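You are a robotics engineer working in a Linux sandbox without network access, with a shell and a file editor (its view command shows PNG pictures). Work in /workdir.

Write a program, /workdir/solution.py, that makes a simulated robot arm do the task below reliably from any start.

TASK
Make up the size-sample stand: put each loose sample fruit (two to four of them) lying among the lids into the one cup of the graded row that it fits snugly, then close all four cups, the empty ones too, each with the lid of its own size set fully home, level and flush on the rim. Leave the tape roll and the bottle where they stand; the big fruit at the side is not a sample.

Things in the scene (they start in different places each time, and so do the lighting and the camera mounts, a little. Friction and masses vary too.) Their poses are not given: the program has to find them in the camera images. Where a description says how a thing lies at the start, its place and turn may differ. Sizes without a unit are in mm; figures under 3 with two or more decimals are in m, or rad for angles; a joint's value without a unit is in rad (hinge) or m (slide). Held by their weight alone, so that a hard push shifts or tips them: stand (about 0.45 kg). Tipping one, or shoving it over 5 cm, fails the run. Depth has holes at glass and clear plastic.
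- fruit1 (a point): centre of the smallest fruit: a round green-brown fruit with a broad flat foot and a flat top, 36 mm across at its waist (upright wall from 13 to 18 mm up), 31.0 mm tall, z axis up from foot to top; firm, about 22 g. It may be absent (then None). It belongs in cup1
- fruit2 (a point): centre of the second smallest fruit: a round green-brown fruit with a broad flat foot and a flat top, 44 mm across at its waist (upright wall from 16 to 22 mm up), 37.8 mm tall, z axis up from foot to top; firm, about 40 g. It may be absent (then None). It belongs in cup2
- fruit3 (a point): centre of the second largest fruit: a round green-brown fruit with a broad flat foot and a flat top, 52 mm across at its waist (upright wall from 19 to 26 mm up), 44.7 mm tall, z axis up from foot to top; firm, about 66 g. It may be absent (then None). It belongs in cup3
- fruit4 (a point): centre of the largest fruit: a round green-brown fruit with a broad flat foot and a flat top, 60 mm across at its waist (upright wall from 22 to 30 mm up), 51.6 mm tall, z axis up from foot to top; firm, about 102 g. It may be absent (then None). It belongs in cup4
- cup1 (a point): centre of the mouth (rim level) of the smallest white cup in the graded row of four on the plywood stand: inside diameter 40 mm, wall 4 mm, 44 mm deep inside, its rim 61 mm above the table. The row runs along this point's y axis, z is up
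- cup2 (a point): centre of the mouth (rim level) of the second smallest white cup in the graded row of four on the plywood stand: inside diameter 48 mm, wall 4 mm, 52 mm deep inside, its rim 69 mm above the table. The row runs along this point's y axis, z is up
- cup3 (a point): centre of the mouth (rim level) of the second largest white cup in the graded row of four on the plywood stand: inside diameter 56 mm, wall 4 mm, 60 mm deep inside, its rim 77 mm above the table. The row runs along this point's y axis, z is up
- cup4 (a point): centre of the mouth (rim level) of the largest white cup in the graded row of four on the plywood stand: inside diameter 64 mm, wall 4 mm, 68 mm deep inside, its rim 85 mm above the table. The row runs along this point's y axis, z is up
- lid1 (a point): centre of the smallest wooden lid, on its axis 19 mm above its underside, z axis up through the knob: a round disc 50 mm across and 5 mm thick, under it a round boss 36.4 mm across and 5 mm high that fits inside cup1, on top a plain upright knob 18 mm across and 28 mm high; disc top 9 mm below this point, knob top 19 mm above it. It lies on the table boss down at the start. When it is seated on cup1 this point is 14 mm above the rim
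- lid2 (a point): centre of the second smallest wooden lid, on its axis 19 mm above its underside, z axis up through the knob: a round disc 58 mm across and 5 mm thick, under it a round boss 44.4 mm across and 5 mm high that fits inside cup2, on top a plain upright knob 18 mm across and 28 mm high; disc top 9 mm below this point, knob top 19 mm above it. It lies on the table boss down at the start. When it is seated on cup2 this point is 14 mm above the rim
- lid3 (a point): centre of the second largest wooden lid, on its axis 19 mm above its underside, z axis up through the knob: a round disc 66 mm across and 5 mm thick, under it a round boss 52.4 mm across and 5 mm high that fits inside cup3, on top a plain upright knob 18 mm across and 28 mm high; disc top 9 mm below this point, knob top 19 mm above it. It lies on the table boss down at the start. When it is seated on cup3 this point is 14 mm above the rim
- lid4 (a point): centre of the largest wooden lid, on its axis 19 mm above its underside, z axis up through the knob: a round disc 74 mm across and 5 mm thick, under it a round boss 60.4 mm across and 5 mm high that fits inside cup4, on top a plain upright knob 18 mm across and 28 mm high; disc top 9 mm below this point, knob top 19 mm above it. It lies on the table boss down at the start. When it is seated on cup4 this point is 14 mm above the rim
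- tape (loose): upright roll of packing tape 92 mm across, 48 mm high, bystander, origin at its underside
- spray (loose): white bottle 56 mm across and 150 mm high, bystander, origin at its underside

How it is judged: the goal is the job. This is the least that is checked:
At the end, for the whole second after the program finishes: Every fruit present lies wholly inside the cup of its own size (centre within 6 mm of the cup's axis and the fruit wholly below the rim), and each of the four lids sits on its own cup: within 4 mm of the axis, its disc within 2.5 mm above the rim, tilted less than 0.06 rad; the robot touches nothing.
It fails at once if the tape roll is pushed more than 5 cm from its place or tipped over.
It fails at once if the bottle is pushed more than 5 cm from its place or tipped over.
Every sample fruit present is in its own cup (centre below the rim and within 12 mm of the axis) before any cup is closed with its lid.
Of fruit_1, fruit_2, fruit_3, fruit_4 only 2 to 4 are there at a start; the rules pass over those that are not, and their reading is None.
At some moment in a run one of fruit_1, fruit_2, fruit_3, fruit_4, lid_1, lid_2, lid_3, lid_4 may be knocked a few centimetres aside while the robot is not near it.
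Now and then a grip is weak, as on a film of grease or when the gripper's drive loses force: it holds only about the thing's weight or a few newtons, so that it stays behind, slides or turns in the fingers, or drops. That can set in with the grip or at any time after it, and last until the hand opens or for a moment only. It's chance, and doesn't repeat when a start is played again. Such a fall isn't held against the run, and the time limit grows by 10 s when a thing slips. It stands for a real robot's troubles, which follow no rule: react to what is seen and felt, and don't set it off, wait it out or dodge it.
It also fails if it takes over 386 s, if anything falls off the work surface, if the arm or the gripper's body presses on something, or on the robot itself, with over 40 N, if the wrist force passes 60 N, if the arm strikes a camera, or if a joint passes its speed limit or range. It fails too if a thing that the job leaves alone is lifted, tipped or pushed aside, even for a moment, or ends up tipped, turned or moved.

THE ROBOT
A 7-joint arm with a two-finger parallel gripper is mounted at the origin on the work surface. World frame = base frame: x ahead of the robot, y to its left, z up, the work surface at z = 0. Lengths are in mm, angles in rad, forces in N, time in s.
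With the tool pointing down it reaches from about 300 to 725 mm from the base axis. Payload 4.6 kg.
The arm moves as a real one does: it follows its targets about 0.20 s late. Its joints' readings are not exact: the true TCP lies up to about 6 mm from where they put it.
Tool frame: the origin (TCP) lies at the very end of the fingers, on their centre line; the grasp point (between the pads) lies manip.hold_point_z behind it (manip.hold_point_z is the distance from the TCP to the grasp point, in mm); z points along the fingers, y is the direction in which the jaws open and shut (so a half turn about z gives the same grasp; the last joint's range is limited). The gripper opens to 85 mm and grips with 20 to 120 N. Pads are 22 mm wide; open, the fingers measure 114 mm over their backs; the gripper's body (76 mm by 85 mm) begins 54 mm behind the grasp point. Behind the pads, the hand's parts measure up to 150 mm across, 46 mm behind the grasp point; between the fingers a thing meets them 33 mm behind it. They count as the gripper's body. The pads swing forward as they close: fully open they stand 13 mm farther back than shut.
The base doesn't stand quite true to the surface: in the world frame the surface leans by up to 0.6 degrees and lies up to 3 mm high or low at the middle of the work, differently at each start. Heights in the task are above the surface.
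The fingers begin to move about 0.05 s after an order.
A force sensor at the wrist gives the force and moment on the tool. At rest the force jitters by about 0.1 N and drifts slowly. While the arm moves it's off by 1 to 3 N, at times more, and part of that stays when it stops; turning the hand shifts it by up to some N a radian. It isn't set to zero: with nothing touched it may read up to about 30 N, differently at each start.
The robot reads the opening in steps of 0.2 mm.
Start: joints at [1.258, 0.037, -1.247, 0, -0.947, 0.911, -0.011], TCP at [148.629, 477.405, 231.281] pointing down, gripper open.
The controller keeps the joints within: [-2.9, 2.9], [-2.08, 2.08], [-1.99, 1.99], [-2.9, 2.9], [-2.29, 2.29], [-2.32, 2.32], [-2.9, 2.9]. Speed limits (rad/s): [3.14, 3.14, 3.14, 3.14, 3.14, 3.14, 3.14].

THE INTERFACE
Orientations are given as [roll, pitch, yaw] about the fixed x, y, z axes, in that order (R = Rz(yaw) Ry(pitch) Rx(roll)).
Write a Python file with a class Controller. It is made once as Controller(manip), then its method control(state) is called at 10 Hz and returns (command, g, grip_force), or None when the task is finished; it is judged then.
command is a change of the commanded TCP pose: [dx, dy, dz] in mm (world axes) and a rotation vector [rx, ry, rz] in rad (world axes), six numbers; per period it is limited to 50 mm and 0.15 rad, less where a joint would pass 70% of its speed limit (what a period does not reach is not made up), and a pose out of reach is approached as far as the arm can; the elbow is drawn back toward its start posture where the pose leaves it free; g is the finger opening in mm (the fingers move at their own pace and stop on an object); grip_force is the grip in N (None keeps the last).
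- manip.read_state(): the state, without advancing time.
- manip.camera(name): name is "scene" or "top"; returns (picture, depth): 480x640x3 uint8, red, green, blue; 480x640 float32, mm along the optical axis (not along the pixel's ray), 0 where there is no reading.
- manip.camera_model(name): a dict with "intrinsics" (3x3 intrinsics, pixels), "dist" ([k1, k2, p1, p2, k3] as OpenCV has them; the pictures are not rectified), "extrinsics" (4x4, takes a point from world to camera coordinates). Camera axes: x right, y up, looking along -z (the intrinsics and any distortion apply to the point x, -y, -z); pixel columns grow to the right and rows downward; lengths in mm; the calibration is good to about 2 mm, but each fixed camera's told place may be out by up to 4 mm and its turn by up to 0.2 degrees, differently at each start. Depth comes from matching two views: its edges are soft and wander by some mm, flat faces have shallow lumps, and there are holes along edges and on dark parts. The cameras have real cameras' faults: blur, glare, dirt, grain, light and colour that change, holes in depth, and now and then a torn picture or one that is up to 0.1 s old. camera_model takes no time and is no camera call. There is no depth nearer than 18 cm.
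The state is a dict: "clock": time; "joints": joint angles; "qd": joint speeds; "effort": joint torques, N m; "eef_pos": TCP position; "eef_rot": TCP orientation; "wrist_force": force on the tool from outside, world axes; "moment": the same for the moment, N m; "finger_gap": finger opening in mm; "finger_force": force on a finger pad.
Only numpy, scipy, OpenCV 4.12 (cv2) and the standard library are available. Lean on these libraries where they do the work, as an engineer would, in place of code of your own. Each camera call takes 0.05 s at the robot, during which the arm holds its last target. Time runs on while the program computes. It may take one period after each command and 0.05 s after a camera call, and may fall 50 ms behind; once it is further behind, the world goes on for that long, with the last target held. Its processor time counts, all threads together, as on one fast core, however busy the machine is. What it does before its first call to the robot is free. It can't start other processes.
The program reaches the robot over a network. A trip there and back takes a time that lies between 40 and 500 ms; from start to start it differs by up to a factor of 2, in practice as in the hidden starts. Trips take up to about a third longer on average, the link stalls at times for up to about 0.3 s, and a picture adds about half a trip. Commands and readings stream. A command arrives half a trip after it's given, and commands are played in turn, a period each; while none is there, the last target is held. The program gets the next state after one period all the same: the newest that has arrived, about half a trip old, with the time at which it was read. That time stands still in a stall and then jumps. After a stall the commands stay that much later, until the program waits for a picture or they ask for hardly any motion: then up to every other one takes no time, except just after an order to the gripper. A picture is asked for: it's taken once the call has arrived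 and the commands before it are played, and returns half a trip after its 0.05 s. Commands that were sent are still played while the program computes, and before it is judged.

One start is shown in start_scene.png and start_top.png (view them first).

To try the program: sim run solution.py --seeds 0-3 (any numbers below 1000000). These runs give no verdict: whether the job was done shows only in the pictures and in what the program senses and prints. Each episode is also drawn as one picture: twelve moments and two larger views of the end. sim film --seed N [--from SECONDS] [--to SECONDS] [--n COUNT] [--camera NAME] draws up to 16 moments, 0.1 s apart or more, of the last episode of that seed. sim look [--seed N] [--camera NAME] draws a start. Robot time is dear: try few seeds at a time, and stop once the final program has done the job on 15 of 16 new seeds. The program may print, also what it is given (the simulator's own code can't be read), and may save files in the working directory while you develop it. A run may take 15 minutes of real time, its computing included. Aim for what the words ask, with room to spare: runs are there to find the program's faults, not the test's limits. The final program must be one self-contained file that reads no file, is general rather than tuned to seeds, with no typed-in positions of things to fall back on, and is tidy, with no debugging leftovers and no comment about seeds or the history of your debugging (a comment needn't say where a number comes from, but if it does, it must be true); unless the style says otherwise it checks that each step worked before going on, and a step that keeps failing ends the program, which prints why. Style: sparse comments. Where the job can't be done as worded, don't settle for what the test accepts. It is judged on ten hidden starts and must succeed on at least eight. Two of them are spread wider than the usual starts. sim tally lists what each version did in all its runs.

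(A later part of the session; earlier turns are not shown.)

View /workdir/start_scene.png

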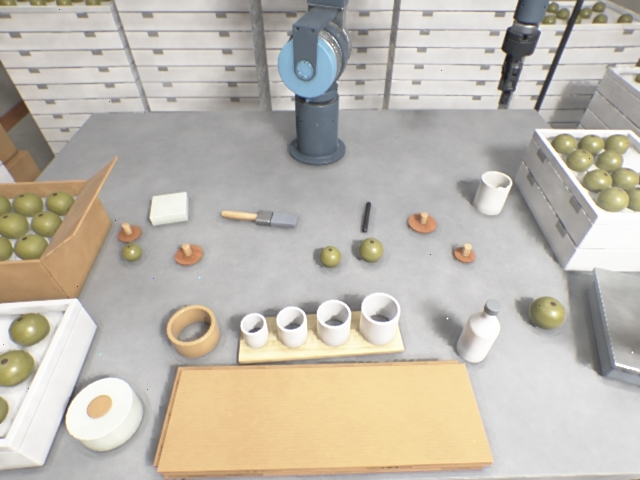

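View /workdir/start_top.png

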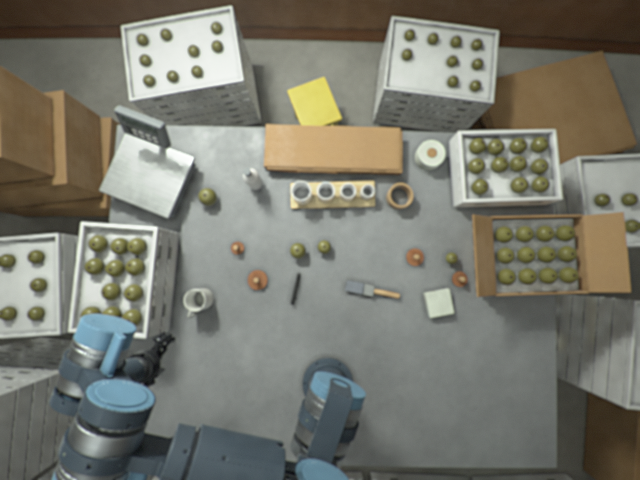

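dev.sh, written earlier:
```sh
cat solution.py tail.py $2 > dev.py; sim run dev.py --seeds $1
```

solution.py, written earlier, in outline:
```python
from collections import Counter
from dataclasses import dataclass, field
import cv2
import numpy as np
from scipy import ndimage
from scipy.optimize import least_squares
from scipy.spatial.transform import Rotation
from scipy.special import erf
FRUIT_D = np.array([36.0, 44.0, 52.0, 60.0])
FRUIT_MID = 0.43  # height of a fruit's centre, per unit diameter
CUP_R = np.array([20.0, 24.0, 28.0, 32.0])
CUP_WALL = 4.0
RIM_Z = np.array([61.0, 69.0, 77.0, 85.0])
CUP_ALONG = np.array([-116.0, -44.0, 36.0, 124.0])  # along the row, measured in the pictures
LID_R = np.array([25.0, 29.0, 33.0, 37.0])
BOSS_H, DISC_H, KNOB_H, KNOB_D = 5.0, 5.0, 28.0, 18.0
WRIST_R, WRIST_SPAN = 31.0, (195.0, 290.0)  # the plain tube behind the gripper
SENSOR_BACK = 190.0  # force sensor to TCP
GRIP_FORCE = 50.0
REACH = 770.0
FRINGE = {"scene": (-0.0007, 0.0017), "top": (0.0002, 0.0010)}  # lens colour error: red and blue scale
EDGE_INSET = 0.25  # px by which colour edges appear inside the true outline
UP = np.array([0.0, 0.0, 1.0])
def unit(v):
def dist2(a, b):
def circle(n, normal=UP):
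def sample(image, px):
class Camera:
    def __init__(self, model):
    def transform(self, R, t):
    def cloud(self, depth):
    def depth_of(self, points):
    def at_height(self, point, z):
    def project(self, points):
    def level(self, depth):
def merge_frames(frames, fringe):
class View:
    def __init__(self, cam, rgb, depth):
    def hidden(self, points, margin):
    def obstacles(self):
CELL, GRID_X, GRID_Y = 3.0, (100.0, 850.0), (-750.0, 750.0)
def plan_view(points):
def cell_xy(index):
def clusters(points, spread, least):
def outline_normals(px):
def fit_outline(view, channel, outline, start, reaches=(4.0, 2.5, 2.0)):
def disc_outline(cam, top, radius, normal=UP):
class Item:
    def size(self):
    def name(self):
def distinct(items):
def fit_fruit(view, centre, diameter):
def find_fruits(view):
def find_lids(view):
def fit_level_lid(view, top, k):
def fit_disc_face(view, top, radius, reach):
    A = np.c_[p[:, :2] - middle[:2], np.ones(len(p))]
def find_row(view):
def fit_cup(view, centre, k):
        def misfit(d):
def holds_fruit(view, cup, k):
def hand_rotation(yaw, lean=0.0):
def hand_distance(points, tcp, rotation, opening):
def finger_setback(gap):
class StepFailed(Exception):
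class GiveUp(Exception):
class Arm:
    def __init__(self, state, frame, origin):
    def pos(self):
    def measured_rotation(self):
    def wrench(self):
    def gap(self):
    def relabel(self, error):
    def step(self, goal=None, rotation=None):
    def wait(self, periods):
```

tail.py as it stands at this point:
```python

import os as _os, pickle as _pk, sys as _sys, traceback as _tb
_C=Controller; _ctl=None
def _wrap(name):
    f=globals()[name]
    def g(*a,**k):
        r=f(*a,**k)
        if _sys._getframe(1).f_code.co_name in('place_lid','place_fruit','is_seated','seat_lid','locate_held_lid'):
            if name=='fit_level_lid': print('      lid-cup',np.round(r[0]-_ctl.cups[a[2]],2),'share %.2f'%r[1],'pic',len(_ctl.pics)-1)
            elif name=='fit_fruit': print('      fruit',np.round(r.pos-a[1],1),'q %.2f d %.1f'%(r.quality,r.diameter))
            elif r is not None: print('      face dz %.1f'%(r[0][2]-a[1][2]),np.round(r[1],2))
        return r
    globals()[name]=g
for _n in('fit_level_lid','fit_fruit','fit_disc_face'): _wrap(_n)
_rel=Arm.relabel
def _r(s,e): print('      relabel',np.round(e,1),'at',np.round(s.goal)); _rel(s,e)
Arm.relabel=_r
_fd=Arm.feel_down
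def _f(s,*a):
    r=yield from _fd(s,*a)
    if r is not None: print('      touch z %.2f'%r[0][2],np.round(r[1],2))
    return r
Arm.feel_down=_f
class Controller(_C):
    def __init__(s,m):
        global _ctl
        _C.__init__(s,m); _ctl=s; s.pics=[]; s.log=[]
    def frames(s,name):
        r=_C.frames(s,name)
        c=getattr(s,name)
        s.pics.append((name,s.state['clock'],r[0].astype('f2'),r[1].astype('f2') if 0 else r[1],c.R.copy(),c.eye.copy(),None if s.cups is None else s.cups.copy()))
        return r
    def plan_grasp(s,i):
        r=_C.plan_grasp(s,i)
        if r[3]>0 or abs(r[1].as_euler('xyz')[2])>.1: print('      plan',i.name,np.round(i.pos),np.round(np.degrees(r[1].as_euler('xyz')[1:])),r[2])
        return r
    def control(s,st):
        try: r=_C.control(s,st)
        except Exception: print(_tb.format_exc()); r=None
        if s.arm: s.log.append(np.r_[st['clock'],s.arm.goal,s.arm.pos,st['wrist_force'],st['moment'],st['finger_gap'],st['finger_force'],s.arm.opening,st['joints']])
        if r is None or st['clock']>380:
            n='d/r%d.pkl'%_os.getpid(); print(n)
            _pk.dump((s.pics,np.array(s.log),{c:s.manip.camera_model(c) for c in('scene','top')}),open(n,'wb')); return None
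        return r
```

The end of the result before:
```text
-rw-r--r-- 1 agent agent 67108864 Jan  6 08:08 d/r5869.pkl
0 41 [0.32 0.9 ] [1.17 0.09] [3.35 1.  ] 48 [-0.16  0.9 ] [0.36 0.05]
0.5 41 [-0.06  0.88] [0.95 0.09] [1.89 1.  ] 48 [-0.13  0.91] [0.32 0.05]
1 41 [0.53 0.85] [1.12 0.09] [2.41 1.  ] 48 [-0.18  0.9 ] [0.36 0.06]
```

```bash
cd /workdir; sed -i 's/^FRINGE = .*/FRINGE = {"scene": (-0.00035, 0.00085), "top": (0.0001, 0.0005)}  # red and blue scale errors/' solution.py
python3 - <<'E'
s=open('tail.py').read()
s=s.replace("r[0].astype('f2'),r[1].astype('f2') if 0 else r[1]","r[0].clip(0,255).round().astype('u1')[100:400],np.nan_to_num(r[1]*10)[100:400].clip(0,65000).astype('u2')")
s=s.replace("_pk.dump((s.pics,","_pk.dump((s.pics[:62],").replace("_C=Controller;","np.set_printoptions(suppress=True)\n_C=Controller;")
open('tail.py','w').write(s)
E
time sh dev.sh 1,5,6,9
```

```text
seed 1: ran (238.7 s, 3.55 s of it while the program computed)
  peaks (forces smoothed over 0.04 s; joint_speed as a share of its limit): {'wrist_N': 27.29, 'joint_speed': 0.65}
  printed:
       0.0 s  loose: fruit1 fruit2 fruit4 lid1 lid2 lid3 lid4
          relabel [ 2.2 -0.9  0. ] at [552.  98.  70.]
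          touch z -2.15 [-7.4  -1.3  23.01 -0.27  1.48  0.01]
          relabel [0.  0.  2.1] at [552.  98.   1.]
          plan fruit1 [ 483. -479.   16.] [-29. -75.] 58.0
          relabel [-0.5  2.2  0. ] at [ 474. -448.   74.]
          plan fruit1 [ 483. -479.   16.] [-29. -75.] 58.0
          fruit [ 0.6 -1.   1. ] q 0.94 d 34.7
      42.0 s  fruit1 placed
          plan fruit2 [ 488. -287.   19.] [ 0. 30.] 66.0
          relabel [ 0.  -1.9  0. ] at [ 488. -287.   85.]
          fruit [-0.4  0.8  1.2] q 0.65 d 43.4
      63.8 s  fruit2 placed
          relabel [ 0.1 -0.4  0. ] at [511.   5.  89.]
      73.5 s  fruit4: it slipped out of the fingers
      78.3 s  loose: fruit4 lid1 lid2 lid3 lid4
          relabel [ 0.4 -0.1  0. ] at [511.   7.  89.]
          fruit [-0.8  1.3  0.5] q 0.50 d 59.5
     102.2 s  fruit4 placed
     107.2 s  loose: lid1 lid2 lid3 lid4
          plan lid1 [340. 326.  10.] [-15.  90.] 40.0
          relabel [-0.3 -1.1  0. ] at [340. 309.  90.]
          plan lid1 [340. 326.  10.] [-15.  90.] 40.0
          face dz -0.6 [0.   0.05 1.  ]
          lid-cup [-0.98  1.71 26.  ] share 0.59 pic 18
          touch z 78.75 [-1.74  0.65  9.5   0.06 -0.09  0.03]
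          lid-cup [-0.94 -0.42 11.5 ] share 0.45 pic 19
          touch z 73.74 [-3.88  0.82 12.31  0.05  0.18  0.06]
          lid-cup [0.52 0.1  5.  ] share 0.92 pic 20
     138.4 s  lid1 placed
          relabel [0.5 0.4 0. ] at [507. 307.  92.]
          face dz -7.7 [ 0.05 -0.02  1.  ]
          lid-cup [-1.84  1.5  18.35] share 0.61 pic 22
          touch z 92.73 [-2.78  1.58 14.33  0.21  0.58 -0.01]
          lid-cup [ 0.78 -0.05 11.5 ] share 0.73 pic 23
          touch z 87.72 [-3.94  0.15 14.76 -0.03  0.74 -0.  ]
          lid-cup [ 0.29 -0.14  5.  ] share 0.95 pic 24
     167.1 s  lid2 placed
          plan lid3 [ 512. -392.   10.] [  0. -75.] 40.0
          relabel [-1.6  1.5  0. ] at [ 512. -392.   92.]
          plan lid3 [ 512. -392.   10.] [  0. -75.] 40.0
          face dz 1.5 [-0.01  0.02  1.  ]
          lid-cup [ 1.14  0.34 26.  ] share 0.73 pic 26
          touch z 92.38 [-2.96  1.37 14.52  0.06  0.59 -0.03]
          lid-cup [ 0.73 -0.22 11.5 ] share 0.73 pic 27
          touch z 87.42 [-3.73 -0.45 15.66 -0.15  0.79  0.01]
          lid-cup [-0.33  0.15  5.  ] share 0.94 pic 28
     200.7 s  lid3 placed
          relabel [ 1.1 -2.4  0. ] at [564. 387.  92.]
          face dz -0.9 [ 0.01 -0.02  1.  ]
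          lid-cup [ 1.02  1.75 26.  ] share 0.77 pic 30
          touch z 102.71 [-2.69  1.31 12.26  0.05  0.53 -0.01]
          lid-cup [-0.55  0.16 11.5 ] share 0.75 pic 31
          touch z 97.71 [-3.6  -1.41 15.8  -0.25  0.73  0.01]
          lid-cup [-0.15  0.41  5.  ] share 0.94 pic 32
     229.3 s  lid4 placed
          lid-cup [0.57 0.13 5.  ] share 0.94 pic 34
          lid-cup [ 0.35 -0.01  5.  ] share 1.00 pic 34
          lid-cup [-0.13  0.26  5.  ] share 0.97 pic 34
          lid-cup [-0.19  0.54  5.  ] share 1.00 pic 34
     234.3 s  loose: nothing
     234.3 s  done: every fruit is in its cup and all four cups are closed
    d/r11758.pkl
seed 5: ran (230.16 s, 2.71 s of it while the program computed)
  peaks (forces smoothed over 0.04 s; joint_speed as a share of its limit): {'wrist_N': 27.59, 'joint_speed': 0.23}
  printed:
       0.0 s  loose: fruit1 fruit2 fruit3 fruit4 lid1 lid2 lid3 lid4
          relabel [ 1.1 -2.1  0. ] at [486.  92.  70.]
          touch z -3.72 [-8.56 -1.36 26.8  -0.21  1.64  0.02]
          relabel [0.  0.  3.7] at [482.  92.  -1.]
          relabel [-0.  -0.1  0. ] at [507. 401.  82.]
          fruit [ 1.4  3.6 -1.1] q 0.62 d 35.5
      38.0 s  fruit1 placed
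          relabel [0.2 1.8 0. ] at [454. 304.  84.]
          fruit [1.8 1.4 0.5] q 0.52 d 40.3
      58.7 s  fruit2 placed
          relabel [-0.4 -2.3  0. ] at [ 515. -282.   87.]
          fruit [1.1 2.4 0.3] q 0.58 d 51.1
      79.5 s  fruit3 placed
          plan fruit4 [ 454. -476.   27.] [-29. -90.] 82.0
          relabel [0.5 0.  0. ] at [ 454. -446.   82.]
          plan fruit4 [ 454. -476.   27.] [-29. -90.] 82.0
          fruit [ 3.1  3.1 -0.4] q 0.69 d 59.0
     105.2 s  fruit4 placed
     110.2 s  loose: lid1 lid2 lid3 lid4
          relabel [-0.6  0.   0. ] at [619. 320.  92.]
          face dz 0.2 [0.08 0.04 1.  ]
          lid-cup [ 0.84  1.76 26.  ] share 0.64 pic 18
          touch z 78.30 [-3.04  1.87 12.19  0.24  0.67 -0.01]
          lid-cup [-0.36 -0.26 11.5 ] share 0.67 pic 19
          touch z 73.34 [-5.39 -0.12 16.3   0.02  1.01  0.  ]
          lid-cup [0.47 0.19 5.  ] share 0.86 pic 20
     140.9 s  lid1 placed
          relabel [-0.1  1.2  0. ] at [540.   8.  92.]
          face dz 0.3 [ 0.01 -0.02  1.  ]
          lid-cup [-1.39  1.34 26.  ] share 0.73 pic 22
          touch z 86.02 [-3.08  1.97 11.54  0.26  0.59 -0.02]
          lid-cup [-0.59 -0.63 11.5 ] share 0.66 pic 23
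          touch z 81.00 [-4.98 -0.22 15.8  -0.04  1.   -0.01]
          lid-cup [0.8  0.09 5.  ] share 0.88 pic 24
     166.4 s  lid2 placed
          relabel [ 0.9 -1.3  0. ] at [ 416. -242.   92.]
          face dz 0.8 [-0.   -0.02  1.  ]
          lid-cup [-1.8   2.63 26.  ] share 0.77 pic 26
          touch z 93.77 [-2.98  1.63 13.25  0.13  0.59 -0.03]
          lid-cup [ 0.9   0.11 11.5 ] share 0.66 pic 27
          touch z 88.73 [-4.33  0.52 14.2  -0.01  0.82  0.  ]
          lid-cup [ 0.05 -0.43  5.  ] share 0.95 pic 28
     194.9 s  lid3 placed
          relabel [-0.5  1.1  0. ] at [501. 199.  92.]
          face dz 0.4 [ 0.01 -0.02  1.  ]
          lid-cup [-1.09  1.42 26.  ] share 0.67 pic 30
          touch z 101.85 [-2.9   0.93 11.83  0.04  0.57 -0.03]
          lid-cup [ 0.06  0.15 11.5 ] share 0.75 pic 31
          touch z 96.82 [-4.94 -1.85 16.28 -0.32  0.88  0.01]
          lid-cup [ 0.43 -0.02  5.  ] share 0.91 pic 32
     221.2 s  lid4 placed
          lid-cup [ 1.02 -0.08  5.  ] share 0.88 pic 34
          lid-cup [ 0.35 -0.08  5.  ] share 0.97 pic 34
          lid-cup [ 0.03 -0.44  5.  ] share 0.97 pic 34
          lid-cup [ 0.63 -0.3   5.  ] share 1.00 pic 34
     226.1 s  loose: nothing
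     226.1 s  done: every fruit is in its cup and all four cups are closed
    d/r11760.pkl
seed 6: ran (279.67 s, 4.29 s of it while the program computed)
  peaks (forces smoothed over 0.04 s; joint_speed as a share of its limit): {'wrist_N': 30.44, 'joint_speed': 0.44}
  printed:
       0.0 s  loose: fruit1 fruit2 fruit3 fruit4 lid1 lid2 lid3 lid4
          relabel [ 2.6 -0.3  0. ] at [506. -88.  70.]
          touch z -4.01 [-6.95  1.07 22.27  0.24  1.42 -0.  ]
          relabel [0. 0. 4.] at [506. -88.  -1.]
          plan fruit1 [408. 270.  15.] [  0. -45.] 58.0
          relabel [-1.   1.3  0. ] at [408. 270.  82.]
      21.8 s  fruit1 has moved
          relabel [ 0.5 -0.1  0. ] at [424. 336.  82.]
          fruit [ 3.5 -1.4  2.4] q 0.48 d 37.3
      43.8 s  fruit1 placed
          plan fruit2 [535. 290.  19.] [ 0. 45.] 66.0
          relabel [-0.4 -0.8  0. ] at [535. 290.  85.]
          plan fruit2 [535. 290.  19.] [  0. -45.] 66.0
          fruit [ 2.6 -1.   1.1] q 0.52 d 44.0
      68.3 s  fruit2 placed
          relabel [ 0.5 -0.6  0. ] at [ 376. -254.   86.]
      78.0 s  fruit3: it slipped out of the fingers
      83.6 s  loose: fruit3 fruit4 lid1 lid2 lid3 lid4
          relabel [-0.5  0.4  0. ] at [519. 210.  89.]
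          fruit [2.4 0.6 0.5] q 0.60 d 60.6
     107.5 s  fruit4 placed
          relabel [ 0.8 -0.1  0. ] at [ 377. -253.   87.]
          fruit [0.5 0.7 2. ] q 0.71 d 49.9
     129.2 s  fruit3 placed
     134.8 s  loose: lid1 lid2 lid3 lid4
          plan lid1 [ 495. -461.   10.] [-29. -60.] 40.0
          relabel [-0.   0.2  0. ] at [ 479. -434.   84.]
          plan lid1 [ 495. -461.   10.] [-29. -60.] 40.0
          face dz -0.8 [0.08 0.01 1.  ]
          lid-cup [-0.72 -0.9  26.  ] share 0.66 pic 22
          touch z 80.27 [-1.92  1.74  8.91  0.15 -0.43  0.11]
          lid-cup [-0.94 -0.26 11.5 ] share 0.66 pic 23
          touch z 75.47 [-3.7   0.94 11.14  0.23 -0.34  0.05]
          lid-cup [-0.2   0.42  5.  ] share 0.86 pic 24
     169.1 s  lid1 placed
          relabel [-0.9 -0.3  0. ] at [ 498. -213.   92.]
          face dz -0.3 [0.11 0.   0.99]
          lid-cup [-0.75  0.13 26.  ] share 0.66 pic 26
          touch z 86.04 [-3.03  3.11 13.2   0.48  0.59 -0.03]
          lid-cup [-0.9  -0.23 11.5 ] share 0.56 pic 27
          touch z 81.10 [-5.46  1.41 16.63  0.22  1.04 -0.02]
          lid-cup [ 0.43 -0.2   5.  ] share 0.81 pic 28
     195.7 s  lid2 placed
          relabel [ 0.5 -0.2  0. ] at [ 418. -164.   92.]
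          face dz -0.3 [ 0.08 -0.01  1.  ]
          lid-cup [-1.74  0.53 26.  ] share 0.81 pic 30
          touch z 93.56 [-2.83  2.09 13.12  0.26  0.55 -0.01]
          lid-cup [ 0.77 -0.18 11.5 ] share 0.75 pic 31
          touch z 88.59 [-5.73  0.89 16.97  0.09  1.09 -0.01]
          lid-cup [0.19 0.33 5.  ] share 0.84 pic 32
     223.3 s  lid3 placed
          relabel [-0.8  0.4  0. ] at [511. 459.  92.]
     234.4 s  lid4: it slipped out of the fingers
          lid-cup [-0.04  0.21  5.  ] share 0.86 pic 35
          lid-cup [-0.01 -0.23  5.  ] share 0.95 pic 35
          lid-cup [-0.01  0.3   5.  ] share 0.91 pic 35
     238.2 s  loose: lid4
          relabel [-0.1 -0.4  0. ] at [511. 464.  92.]
          face dz 1.2 [ 0.03 -0.02  1.  ]
          lid-cup [ 0.34  0.93 26.  ] share 0.83 pic 37
          touch z 101.37 [-3.16  2.3  13.79  0.21  0.62 -0.04]
          lid-cup [ 0.4  -0.12 11.5 ] share 0.80 pic 38
          touch z 96.50 [-5.16 -0.74 18.04 -0.1   1.05  0.01]
          lid-cup [0.34 0.08 5.  ] share 0.91 pic 39
     269.9 s  lid4 placed
          lid-cup [-0.17 -0.1   5.  ] share 0.83 pic 41
          lid-cup [ 0.07 -0.14  5.  ] share 0.91 pic 41
          lid-cup [0.22 0.3  5.  ] share 0.89 pic 41
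          lid-cup [-0.04  0.35  5.  ] share 0.89 pic 41
     275.3 s  loose: nothing
     275.3 s  done: every fruit is in its cup and all four cups are closed
    d/r11764.pkl
seed 9: ran (237.82 s, 2.93 s of it while the program computed)
  peaks (forces smoothed over 0.04 s; joint_speed as a share of its limit): {'wrist_N': 27.81, 'joint_speed': 0.26}
  printed:
       0.0 s  loose: fruit1 fruit3 fruit4 lid1 lid2 lid3 lid4
          relabel [-2.2  0.7  0. ] at [ 578. -100.   70.]
          touch z -2.88 [-7.81  0.84 23.98  0.18  1.6   0.  ]
          relabel [0.  0.  2.9] at [ 578. -100.    0.]
          relabel [0.7 0.7 0. ] at [591. 390.  82.]
          fruit [1.7 1.  0.7] q 0.71 d 34.2
      43.7 s  fruit1 placed
          relabel [-0.9  0.5  0. ] at [525.  81.  87.]
          fruit [0.4 1.6 1.3] q 0.73 d 49.2
      64.8 s  fruit3 placed
          relabel [-0.4 -1.3  0. ] at [ 638. -320.   89.]
          fruit [0.9 2.4 1.5] q 0.50 d 58.5
      89.1 s  fruit4 placed
      94.6 s  loose: lid1 lid2 lid3 lid4
          relabel [0.9 0.3 0. ] at [502. -45.  92.]
          face dz 1.5 [0.09 0.   1.  ]
          lid-cup [-1.28  0.24 26.  ] share 0.66 pic 15
          touch z 77.39 [-4.07  2.44 16.08  0.35  0.83 -0.02]
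          lid-cup [-0.17 -0.04 11.5 ] share 0.64 pic 16
          touch z 72.42 [-4.47  0.67 15.85  0.11  0.88 -0.  ]
          lid-cup [ 0.5 -0.1  5. ] share 0.86 pic 17
     127.6 s  lid1 placed
          relabel [-1.4 -0.8  0. ] at [ 418. -310.   92.]
          face dz 1.8 [ 0.07 -0.02  1.  ]
          lid-cup [-1.77  1.63 26.  ] share 0.75 pic 19
     150.5 s  lid2: the lid does not meet the rim
          lid-cup [ 0.48 -0.21  5.  ] share 0.83 pic 21
     156.0 s  loose: lid3 lid4
          relabel [1.4 1.1 0. ] at [491. 380.  92.]
          face dz 0.1 [ 0.   -0.03  1.  ]
          lid-cup [-0.33  0.88 26.  ] share 0.78 pic 23
          touch z 94.30 [-4.48  1.92 17.62  0.21  0.85 -0.04]
          lid-cup [-0.16  0.23 11.5 ] share 0.78 pic 24
          touch z 89.37 [-6.11 -0.73 20.59 -0.1   1.18 -0.  ]
          lid-cup [ 0.59 -0.28  5.  ] share 0.95 pic 25
     188.5 s  lid3 placed
          relabel [-0.8  0.5  0. ] at [390. 230.  92.]
          face dz 1.3 [-0.   -0.02  1.  ]
          lid-cup [-1.4  1.2 26. ] share 0.75 pic 27
          touch z 101.08 [-3.9   1.58 15.24  0.07  0.73 -0.03]
          lid-cup [ 0.48 -0.31 11.5 ] share 0.73 pic 28
          touch z 96.11 [-7.59 -1.9  21.93 -0.39  1.5  -0.  ]
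          lid-cup [0.54 0.   5.  ] share 0.92 pic 29
     219.2 s  lid4 placed
          lid-cup [ 0.61 -0.25  5.  ] share 0.84 pic 31
          lid-cup [ 0.53 -0.35  5.  ] share 1.00 pic 31
          lid-cup [ 0.48 -0.13  5.  ] share 0.98 pic 31
     224.7 s  loose: nothing
          lid-cup [ 0.39 -0.28  5.  ] share 0.80 pic 33
          lid-cup [ 0.43 -0.4   5.  ] share 1.00 pic 33
          lid-cup [ 0.39 -0.18  5.  ] share 0.98 pic 33
     228.7 s  loose: nothing
          lid-cup [ 0.38 -0.15  5.  ] share 0.84 pic 35
          lid-cup [ 0.45 -0.35  5.  ] share 1.00 pic 35
          lid-cup [ 0.18 -0.1   5.  ] share 1.00 pic 35
     232.8 s  loose: nothing
    Stopped: cannot find lid2
    d/r11762.pkl
seed 1 drawn, picture: /workdir/pics/film_18_1.png
seed 5 drawn, picture: /workdir/pics/film_18_5.png
seed 6 drawn, picture: /workdir/pics/film_18_6.png
seed 9 drawn, picture: /workdir/pics/film_18_9.png
4 run

real	10m10.599s
user	0m0.032s
sys	0m0.003s
```

```bash
cd /workdir; cat > lg.py <<'E'
import pickle,numpy as np,cv2
np.set_printoptions(suppress=True,linewidth=200,precision=1,threshold=100000)
from solution import *
def ld(p): return pickle.load(open(f'd/r{p}.pkl','rb'))
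def show(p,a,b,st=1):
    L=ld(p)[1];m=L[(L[:,0]>a)&(L[:,0]<b)];print(m[::st,[0,3,4,5,6,7,8,9,13,14,15]])
def view(D,i):
    n,t,rgb,d,R,eye,cups=D[0][i];cam=Camera(D[2][n]);cam.R,cam.eye=R,eye;cam.transform(np.eye(3),np.zeros(3))
    a=np.full((480,640,3),100,'f4');a[100:400]=rgb;b=np.full((480,640),np.nan,'f4');b[100:400]=np.where(d>0,d/10,np.nan)
    return View(cam,a,b),cups,a
def crop(D,i,pt,w=45,f=5):
    v,c,a=view(D,i);u=v.cam.project(np.array(pt,float)).astype(int)
    return cv2.resize(a[u[1]-w:u[1]+w,u[0]-w:u[0]+w,::-1].astype('u1'),None,fx=f,fy=f,interpolation=2)
E
python3 -c "
from lg import *
show(11758,71.5,74);show(11764,76,78.5);show(11764,232.3,235);show(11762,135.5,152,3);show(11758,145,156,3)
D=ld(11762);c=D[0][19][6]
cv2.imwrite('m.png',np.hstack([crop(D,i,c[1]) for i in (16,19,21)]))
for p in (11758,11760,11764,11762):
  L=ld(p)[1];print(L[:,16:].min(0),L[:,16:].max(0)); h=L[(L[:,15]==0)&(L[:,13]>10)];print(np.histogram(h[:,14],[0,1,3,6,10,20,30,40,45,50,55,99])[0])
"
```

View /workdir/m.png

```text
[[ 71.5  13.7 511.    5.   14.3  -5.1 -14.6  20.3  57.9  47.5   0. ]
 [ 71.6  13.7 511.    5.   14.1   1.2 -14.5  -7.   58.5  20.8   0. ]
 [ 71.7  13.7 510.9   5.   13.9   1.5 -14.5  -6.1  59.2   2.3   0. ]
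 [ 71.8  13.7 510.9   5.   13.9   1.4 -14.6  -6.1  59.3   2.    0. ]
 [ 71.9  16.1 510.9   5.   13.8   1.1 -14.5  -6.   59.3   2.    0. ]
 [ 72.   21.2 511.    5.   13.8   1.1 -14.7  -6.3  59.3   2.    0. ]
 [ 72.1  26.4 510.9   5.   13.8   1.1 -14.6  -6.1  59.3   2.    0. ]
 [ 72.2  28.7 511.    5.   13.8   1.2 -14.5  -6.1  59.3   2.    0. ]
 [ 72.3  28.7 510.9   5.   13.8   1.5 -14.5  -6.5  59.3   2.    0. ]
 [ 72.4  28.7 510.5   5.   14.1   0.9 -14.9  -6.9  59.3   2.    0. ]
 [ 72.5  28.7 510.4   5.   17.7   0.6 -14.9  -7.   59.3   1.8   0. ]
 [ 72.6  28.7 510.6   5.   22.3   0.9 -14.8  -6.4  59.3   1.1   0. ]
 [ 72.7  32.6 510.9   5.   25.7   1.3 -14.2  -5.6  58.7   1.8   0. ]
 [ 72.8  42.8 511.    5.   27.9   1.  -14.6  -4.6  57.1   2.    0. ]
 [ 72.9  57.8 510.9   5.   28.5   1.3 -14.6  -4.8  56.6   2.    0. ]
 [ 73.   75.4 510.9   5.   28.7   1.2 -14.5  -5.1  56.6   2.    0. ]
 [ 73.1  94.  510.8   5.   29.    0.9 -14.8  -4.8  56.2   2.    0. ]
 [ 73.2 111.7 510.7   5.   30.7   0.9 -14.4  -5.9  55.1   2.    0. ]
 [ 73.3 126.6 510.6   5.1  37.7   1.4 -14.7  -6.   49.7   2.    0. ]
 [ 73.4 136.9 510.7   5.1  45.7   0.7 -14.2  -6.3  41.1   0.    0. ]
 [ 73.5 136.9 511.    5.1  63.7   0.7 -14.3  -7.4  21.4   0.   33.4]
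 [ 73.6 136.9 511.2   5.2  80.7   0.2 -13.8  -6.4   5.2   0.   33.4]
 [ 73.7 136.9 511.3   5.2  92.4   1.  -14.6  -6.6   0.    0.   33.4]
 [ 73.8 136.9 511.4   5.1 110.3   1.2 -14.8  -6.    0.    0.   33.4]
 [ 73.9 136.9 511.3   5.1 125.8   0.1 -14.7  -5.8   5.9   0.   33.4]]
[[  76.    11.3  378.  -253.3   11.6   -7.7   18.3    5.6   51.2    3.1    0. ]
 [  76.2   11.3  378.  -253.3   11.8  -11.2   23.4   27.4   49.7   47.4    0. ]
 [  76.2   11.3  378.  -253.3   11.7   -7.6   19.8    1.6   49.4   54.7    0. ]
 [  76.4   11.3  378.  -253.3   11.5   -7.9   19.5    2.1   51.2    5.5    0. ]
 [  76.5   11.3  378.  -253.3   11.5   -7.7   19.5    2.1   51.2    2.3    0. ]
 [  76.5   13.7  378.  -253.3   11.5   -7.7   19.5    2.4   51.2    2.2    0. ]
 [  76.7   18.8  378.  -253.3   11.5   -7.4   19.7    2.4   51.2    2.1    0. ]
 [  76.8   24.   378.  -253.3   11.5   -7.6   19.6    2.4   51.2    2.1    0. ]
 [  76.8   26.3  377.9 -253.3   11.4   -7.4   19.2    2.3   51.2    2.1    0. ]
 [  77.    26.3  377.8 -253.2   11.5   -7.4   19.2    1.9   51.2    2.1    0. ]
 [  77.    26.3  377.6 -253.1   12.5   -7.8   19.3    1.9   51.2    2.1    0. ]
 [  77.2   26.3  377.6 -253.1   16.3   -7.5   19.6    1.6   51.2    1.9    0. ]
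 [  77.2   26.3  377.7 -253.1   19.7   -7.2   19.3    2.3   51.2    1.3    0. ]
 [  77.4   30.8  377.9 -253.3   24.1   -7.3   20.6    4.3   49.7    2.     0. ]
 [  77.5   42.6  377.9 -253.3   25.7   -7.7   20.6    3.7   48.6    2.2    0. ]
 [  77.6   59.2  377.9 -253.3   26.2   -7.7   20.1    3.5   48.1    2.2    0. ]
 [  77.7   78.3  377.9 -253.3   26.4   -7.6   19.9    3.7   47.9    2.2    0. ]
 [  77.7   97.4  377.9 -253.3   26.8   -7.5   19.6    3.2   47.8    2.2    0. ]
 [  77.9  114.1  377.8 -253.3   30.3   -7.1   18.9    3.1   45.     2.2    0. ]
 [  78.   125.9  377.8 -253.3   37.7   -7.7   19.2    2.1   38.1    0.     0. ]
 [  78.   125.9  377.7 -253.3   50.5   -8.8   19.4    1.2   22.2    0.    34.2]
 [  78.1  125.9  377.9 -253.6   64.    -8.    18.8    1.9    8.8    0.    34.2]
 [  78.2  125.9  378.1 -253.8   84.9   -7.4   19.6    2.2    0.     0.    34.2]
 [  78.4  125.9  378.2 -253.8  103.2   -7.7   19.6    1.5    0.     0.    34.2]
 [  78.5  125.9  378.3 -253.7  115.4   -7.7   19.3    2.8    8.3    0.    34.2]]
[[232.3  17.2 511.7 459.7  17.5  -7.2  19.5   2.   39.9   0.    0. ]
 [232.4  17.2 511.6 459.6  17.4  -7.3  19.8   1.8  31.6   0.    0. ]
 [232.5  17.2 511.4 459.4  17.2  -8.5  20.2  19.1  17.   26.9   0. ]
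 [232.6  17.2 511.5 459.5  17.4  -8.2  19.4  10.8  16.1  48.6   0. ]
 [232.7  17.2 511.5 459.5  17.3  -7.2  19.7   5.3  16.1  49.1   0. ]
 [232.8  17.2 511.3 459.3  17.1  -7.1  19.5   2.4  17.6   6.9   0. ]
 [232.9  17.2 511.2 459.2  17.   -7.4  20.    2.5  17.8   5.1   0. ]
 [233.   19.5 511.2 459.2  17.   -7.4  19.6   1.5  17.8   5.1   0. ]
 [233.1  24.7 511.3 459.3  17.1  -7.4  19.8   1.6  17.8   5.    0. ]
 [233.2  29.8 511.3 459.3  17.3  -7.5  19.6   1.6  17.8   5.    0. ]
 [233.3  32.2 511.4 459.4  17.3  -7.5  19.6   1.4  17.8   5.    0. ]
 [233.4  32.2 511.4 459.4  17.5  -7.5  19.6   1.4  17.8   5.    0. ]
 [233.5  32.2 511.6 459.6  18.4  -7.2  19.6   1.1  17.8   4.8   0. ]
 [233.6  32.2 511.4 459.5  21.7  -7.3  19.8   1.5  17.8   4.2   0. ]
 [233.7  32.2 511.5 459.6  26.7  -7.4  19.6   1.8  17.6   4.    0. ]
 [233.8  36.3 511.6 459.6  30.   -7.6  19.2   1.6  17.4   5.    0. ]
 [233.9  47.2 511.6 459.6  31.5  -7.3  19.6   1.7  17.4   5.    0. ]
 [234.   62.6 511.5 459.5  31.9  -7.1  19.7   1.5  17.4   5.    0. ]
 [234.1  80.2 511.4 459.5  32.1  -7.2  19.8   1.3  17.4   5.    0. ]
 [234.2  97.8 511.3 459.4  32.7  -6.8  19.9   0.8  17.4   5.    0. ]
 [234.3 113.2 511.2 459.4  35.2  -7.2  19.5   0.2  17.1   5.    0. ]
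 [234.4 113.2 511.2 459.4  42.5  -7.6  19.1   1.3   8.2   0.   30. ]
 [234.5 113.2 511.4 459.6  55.7  -6.9  20.    1.5   0.    0.   30. ]
 [234.6 113.2 511.5 459.8  71.2  -7.   19.6   3.2   0.    0.   30. ]
 [234.7 113.2 511.6 459.9  85.1  -7.5  20.1   2.1   0.    0.   30. ]
 [234.8 113.2 511.7 460.1 102.3  -7.3  20.1   3.    9.6   0.   30. ]
 [234.9 113.2 511.7 460.1 109.   -7.7  19.2   2.8  23.3   0.   30. ]]
[[ 135.6   17.2  418.3 -310.2   29.1   -9.5   -6.2  -11.5   39.9    0.    40. ]
 [ 135.9   17.2  418.3 -310.1   20.3   -9.3   -5.4  -12.3   39.9    0.    40. ]
 [ 136.2   17.2  418.3 -310.1   17.5   -9.2   -5.9  -11.7   39.9    0.     0. ]
 [ 136.4   17.2  418.3 -310.3   17.4   -9.1   -5.9  -11.7   39.9    0.     0. ]
 [ 136.8   17.2  418.4 -310.4   17.4  -11.5   -3.7    6.2   16.1   48.4    0. ]
 [ 137.1   29.8  418.4 -310.4   17.4  -12.5   -3.     6.2   16.1   48.4    0. ]
 [ 137.4   32.2  418.4 -310.4   17.5   -8.7   -6.6  -12.4   16.1   49.3    0. ]
 [ 137.7   36.6  418.1 -310.3   26.7   -9.3   -5.8  -12.3   17.4   10.3    0. ]
 [ 137.9   80.7  418.2 -310.4   31.8   -9.1   -5.9  -12.5   17.4   10.3    0. ]
 [ 138.3  112.2  417.9 -310.2   36.9   -8.9   -5.4  -13.4   17.4   10.3    0. ]
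 [ 138.6  112.2  418.3 -310.8   74.1  -10.3   -6.5  -12.1   17.4   10.3    0. ]
 [ 138.8  112.2  418.6 -310.4  105.9   -9.3   -6.   -12.3   17.4   10.3    0. ]
 [ 139.2  112.2  430.8 -288.7  112.6   -9.9   -6.6  -12.5   17.4   10.3    0. ]
 [ 139.5  112.2  462.2 -231.3  112.4   -8.8   -6.7  -13.1   17.4   10.3    0. ]
 [ 139.8  112.2  504.  -157.   112.4   -9.6   -7.9  -12.1   17.4   10.3    0. ]
 [ 140.1  112.2  548.1  -77.7  112.5   -8.8   -5.7  -11.3   17.4   10.3    0. ]
 [ 140.4  112.2  579.2  -20.9  112.4   -9.    -6.3  -12.4   17.4   10.3    0. ]
 [ 140.7  112.2  593.3   -1.7  112.4  -10.1   -5.7  -12.    17.4   10.3    0. ]
 [ 141.   104.8  630.2    3.7  112.8   -8.7   -4.9  -12.7   17.4   10.3    0. ]
 [ 141.3  102.2  674.     8.6  112.4   -9.2   -5.3  -12.7   17.4   10.3    0. ]
 [ 141.6  102.2  683.9   10.1  107.    -9.4   -6.1  -12.2   17.4   10.3    0. ]
 [ 141.8  102.2  685.1   10.3  103.    -8.7   -6.   -12.4   17.4   10.3    0. ]
 [ 143.9   92.9  685.1   10.4  102.3   -9.    -6.   -12.3   17.4   10.3    0. ]
 [ 144.2   91.2  685.2   10.4  101.9   -8.9   -6.2  -12.6   17.4   10.3    0. ]
 [ 144.5   91.2  686.6    6.4   95.    -8.7   -6.8  -12.6   17.4   10.3    0. ]
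 [ 144.8   91.2  687.4    4.    91.6   -9.    -6.   -12.4   17.4   10.3    0. ]
 [ 145.1   90.9  687.5    3.8   91.4   -8.9   -5.9  -12.4   17.4   10.3    0. ]
 [ 145.4   90.2  687.5    3.8   91.3   -8.9   -5.9  -12.3   17.4   10.3    0. ]
 [ 145.7   89.4  687.6    3.8   91.2   -8.8   -6.   -12.2   17.4   10.3    0. ]
 [ 146.    88.7  687.6    3.8   90.5   -8.9   -6.   -12.5   17.4   10.3    0. ]
 [ 146.3   87.9  687.5    3.8   89.8   -9.1   -6.   -12.2   17.4   10.3    0. ]
 [ 146.6   87.2  687.5    3.8   89.    -9.    -6.2  -12.4   17.4   10.3    0. ]
 [ 146.9   86.4  687.4    3.8   88.2   -9.    -5.9  -12.6   17.4   10.3    0. ]
 [ 147.2   85.7  687.4    3.8   87.5   -8.9   -5.9  -12.4   17.4   10.3    0. ]
 [ 147.5   84.9  687.3    3.8   86.7   -9.1   -5.8  -12.3   17.4   10.3    0. ]
 [ 147.8   84.2  687.3    3.8   85.9   -9.1   -6.   -12.5   17.4   10.3    0. ]
 [ 148.1   83.4  687.3    3.8   85.2   -9.    -6.1  -12.5   17.4   10.3    0. ]
 [ 148.4   82.7  687.4    3.8   84.6   -9.    -5.5  -10.9   17.4   10.3    0. ]
 [ 148.7   81.9  687.4    3.8   83.9   -9.2   -5.4  -10.7   17.4   10.3    0. ]
 [ 149.    81.2  687.4    3.8   83.1   -9.    -5.5  -11.    17.4   10.3    0. ]
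 [ 149.3   80.4  687.4    3.7   82.3   -9.    -5.3  -11.2   17.4   10.3    0. ]
 [ 149.6   80.2  687.4    3.8   81.5   -8.8   -5.5  -10.7   17.6   10.3    0. ]
 [ 149.9   80.2  687.4    3.8   80.8   -9.    -5.6  -10.9   17.6   10.3    0. ]
 [ 150.2   80.2  687.4    3.7   80.4   -9.    -5.6  -10.9   17.6   10.3    0. ]
 [ 150.5   80.2  687.5    3.8   80.3   -9.3   -5.6  -11.    17.6   10.3   30. ]
 [ 150.8   80.2  687.5    3.8   80.3   -9.4   -5.6  -11.1   17.6   10.3   30. ]
 [ 151.1   84.3  687.6    3.8   80.2   -9.    -6.   -12.1   30.     0.    30. ]
 [ 151.3  116.   687.5    3.7   80.2   -8.8   -6.   -11.9   30.     0.    30. ]
 [ 151.7  120.5  687.3    3.8   80.2   -8.8   -6.   -11.8   30.     0.    30. ]]
[[145.   37.1 507.2 307.2  86.9   0.8 -14.1  -5.2  39.9   0.   40. ]
 [145.3  27.9 507.2 307.   64.6   1.3 -14.8  -6.2  39.9   0.   40. ]
 [145.6  18.4 507.1 306.8  37.2   1.8 -14.2  -6.5  39.9   0.   40. ]
 [145.9  17.2 507.2 307.   27.3   1.6 -14.4  -6.2  39.9   0.   40. ]
 [146.2  17.2 507.1 307.   19.4   1.4 -14.   -6.4  39.9   0.   40. ]
 [146.5  17.2 507.2 307.   17.5   1.1 -14.2  -6.1  39.9   0.    0. ]
 [146.8  17.2 507.2 307.   17.4  -0.4 -13.4   9.1  17.   25.9   0. ]
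 [147.1  19.5 507.2 307.1  17.5  -1.6 -16.2   9.9  16.1  48.5   0. ]
 [147.4  32.2 507.1 307.   17.3   0.9 -14.1  -6.3  17.8   4.1   0. ]
 [147.7  32.2 506.9 306.9  20.9   0.9 -13.9  -7.1  17.8   3.4   0. ]
 [148.   48.  507.2 307.1  31.2   1.1 -14.1  -6.9  15.6  48.8   0. ]
 [148.3  96.3 507.  307.1  32.5   1.3 -14.4  -7.   15.6  48.8   0. ]
 [148.6 112.2 507.  307.2  51.3   1.4 -14.5  -7.6  15.6  48.8   0. ]
 [148.9 112.2 507.5 307.4  95.6   1.  -13.9  -6.2  15.6  48.8   0. ]
 [149.2 112.2 510.1 298.9 111.8   0.6 -13.7  -6.5  15.6  48.8   0. ]
 [149.5 112.2 526.  247.  112.7   1.  -14.4  -6.   15.6  48.8   0. ]
 [149.8 112.2 552.2 163.8 112.8   1.2 -13.8  -7.6  15.6  48.8   0. ]
 [150.1 112.2 576.3  82.6 112.4  -0.3 -15.7  -6.5  15.6  48.8   0. ]
 [150.4 112.2 591.7  31.1 112.4   1.1 -14.9  -6.7  15.6  48.8   0. ]
 [150.7 112.2 611.7  26.2 112.7   0.8 -15.4  -7.3  15.6  48.8   0. ]
 [151.  102.2 657.2  33.5 112.7   1.5 -14.   -6.9  15.6  48.8   0. ]
 [151.3 102.2 684.7  38.5 111.2   1.6 -14.9  -7.1  15.6  48.8   0. ]
 [151.6 102.2 687.7  39.5 104.2   1.2 -14.4  -6.6  15.6  48.8   0. ]
 [151.9 101.3 687.8  39.5 102.6   1.3 -14.5  -7.2  15.6  48.8   0. ]
 [153.6  98.8 687.9  39.5 102.3   1.3 -14.5  -6.9  15.6  48.8   0. ]
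 [153.9  98.8 688.7  36.8 100.    1.4 -14.7  -6.8  15.6  48.8   0. ]
 [154.2  98.8 690.3  33.4  99.    0.9 -14.2  -6.9  15.6  48.8   0. ]
 [154.5  98.6 690.5  33.2  99.    1.2 -14.4  -6.9  15.6  48.8   0. ]
 [154.8  97.8 690.5  33.1  99.1   1.2 -14.5  -7.2  15.6  48.8   0. ]
 [155.1  97.1 690.6  33.1  99.1   1.2 -14.3  -7.1  15.6  48.8   0. ]
 [155.4  96.3 690.5  33.1  98.2   1.4 -14.4  -7.1  15.6  48.8   0. ]
 [155.7  95.6 690.5  33.1  97.3   1.3 -14.6  -6.8  15.6  48.8   0. ]]
[-0.7 -0.3 -1.9 -0.4 -1.1  0.3 -1.1] [ 1.3  0.7 -0.7  0.2 -0.6  1.2  1. ]
[ 57  17   4   1   0   3   0   0 758 204   0]
[-0.5 -0.3 -1.8 -0.5 -1.   0.3 -0.5] [ 1.3  0.8 -0.7  0.  -0.6  1.1  1.3]
[ 51   0   0   0   0   0   0   0 694 327   0]
[-0.6 -0.9 -1.9 -0.3 -1.4  0.2 -0.6] [ 1.3  0.7 -0.7  0.3 -0.6  1.1  1.4]
[ 64  15  17   1   0   4   0   1 748 301   0]
[-0.6 -0.3 -1.8 -0.  -1.1  0.5 -0.6] [ 1.3  0.8 -0.6  0.  -0.5  1.2  0.7]
[ 51   0   0   0 114   0   0   0 570 213   0]
```

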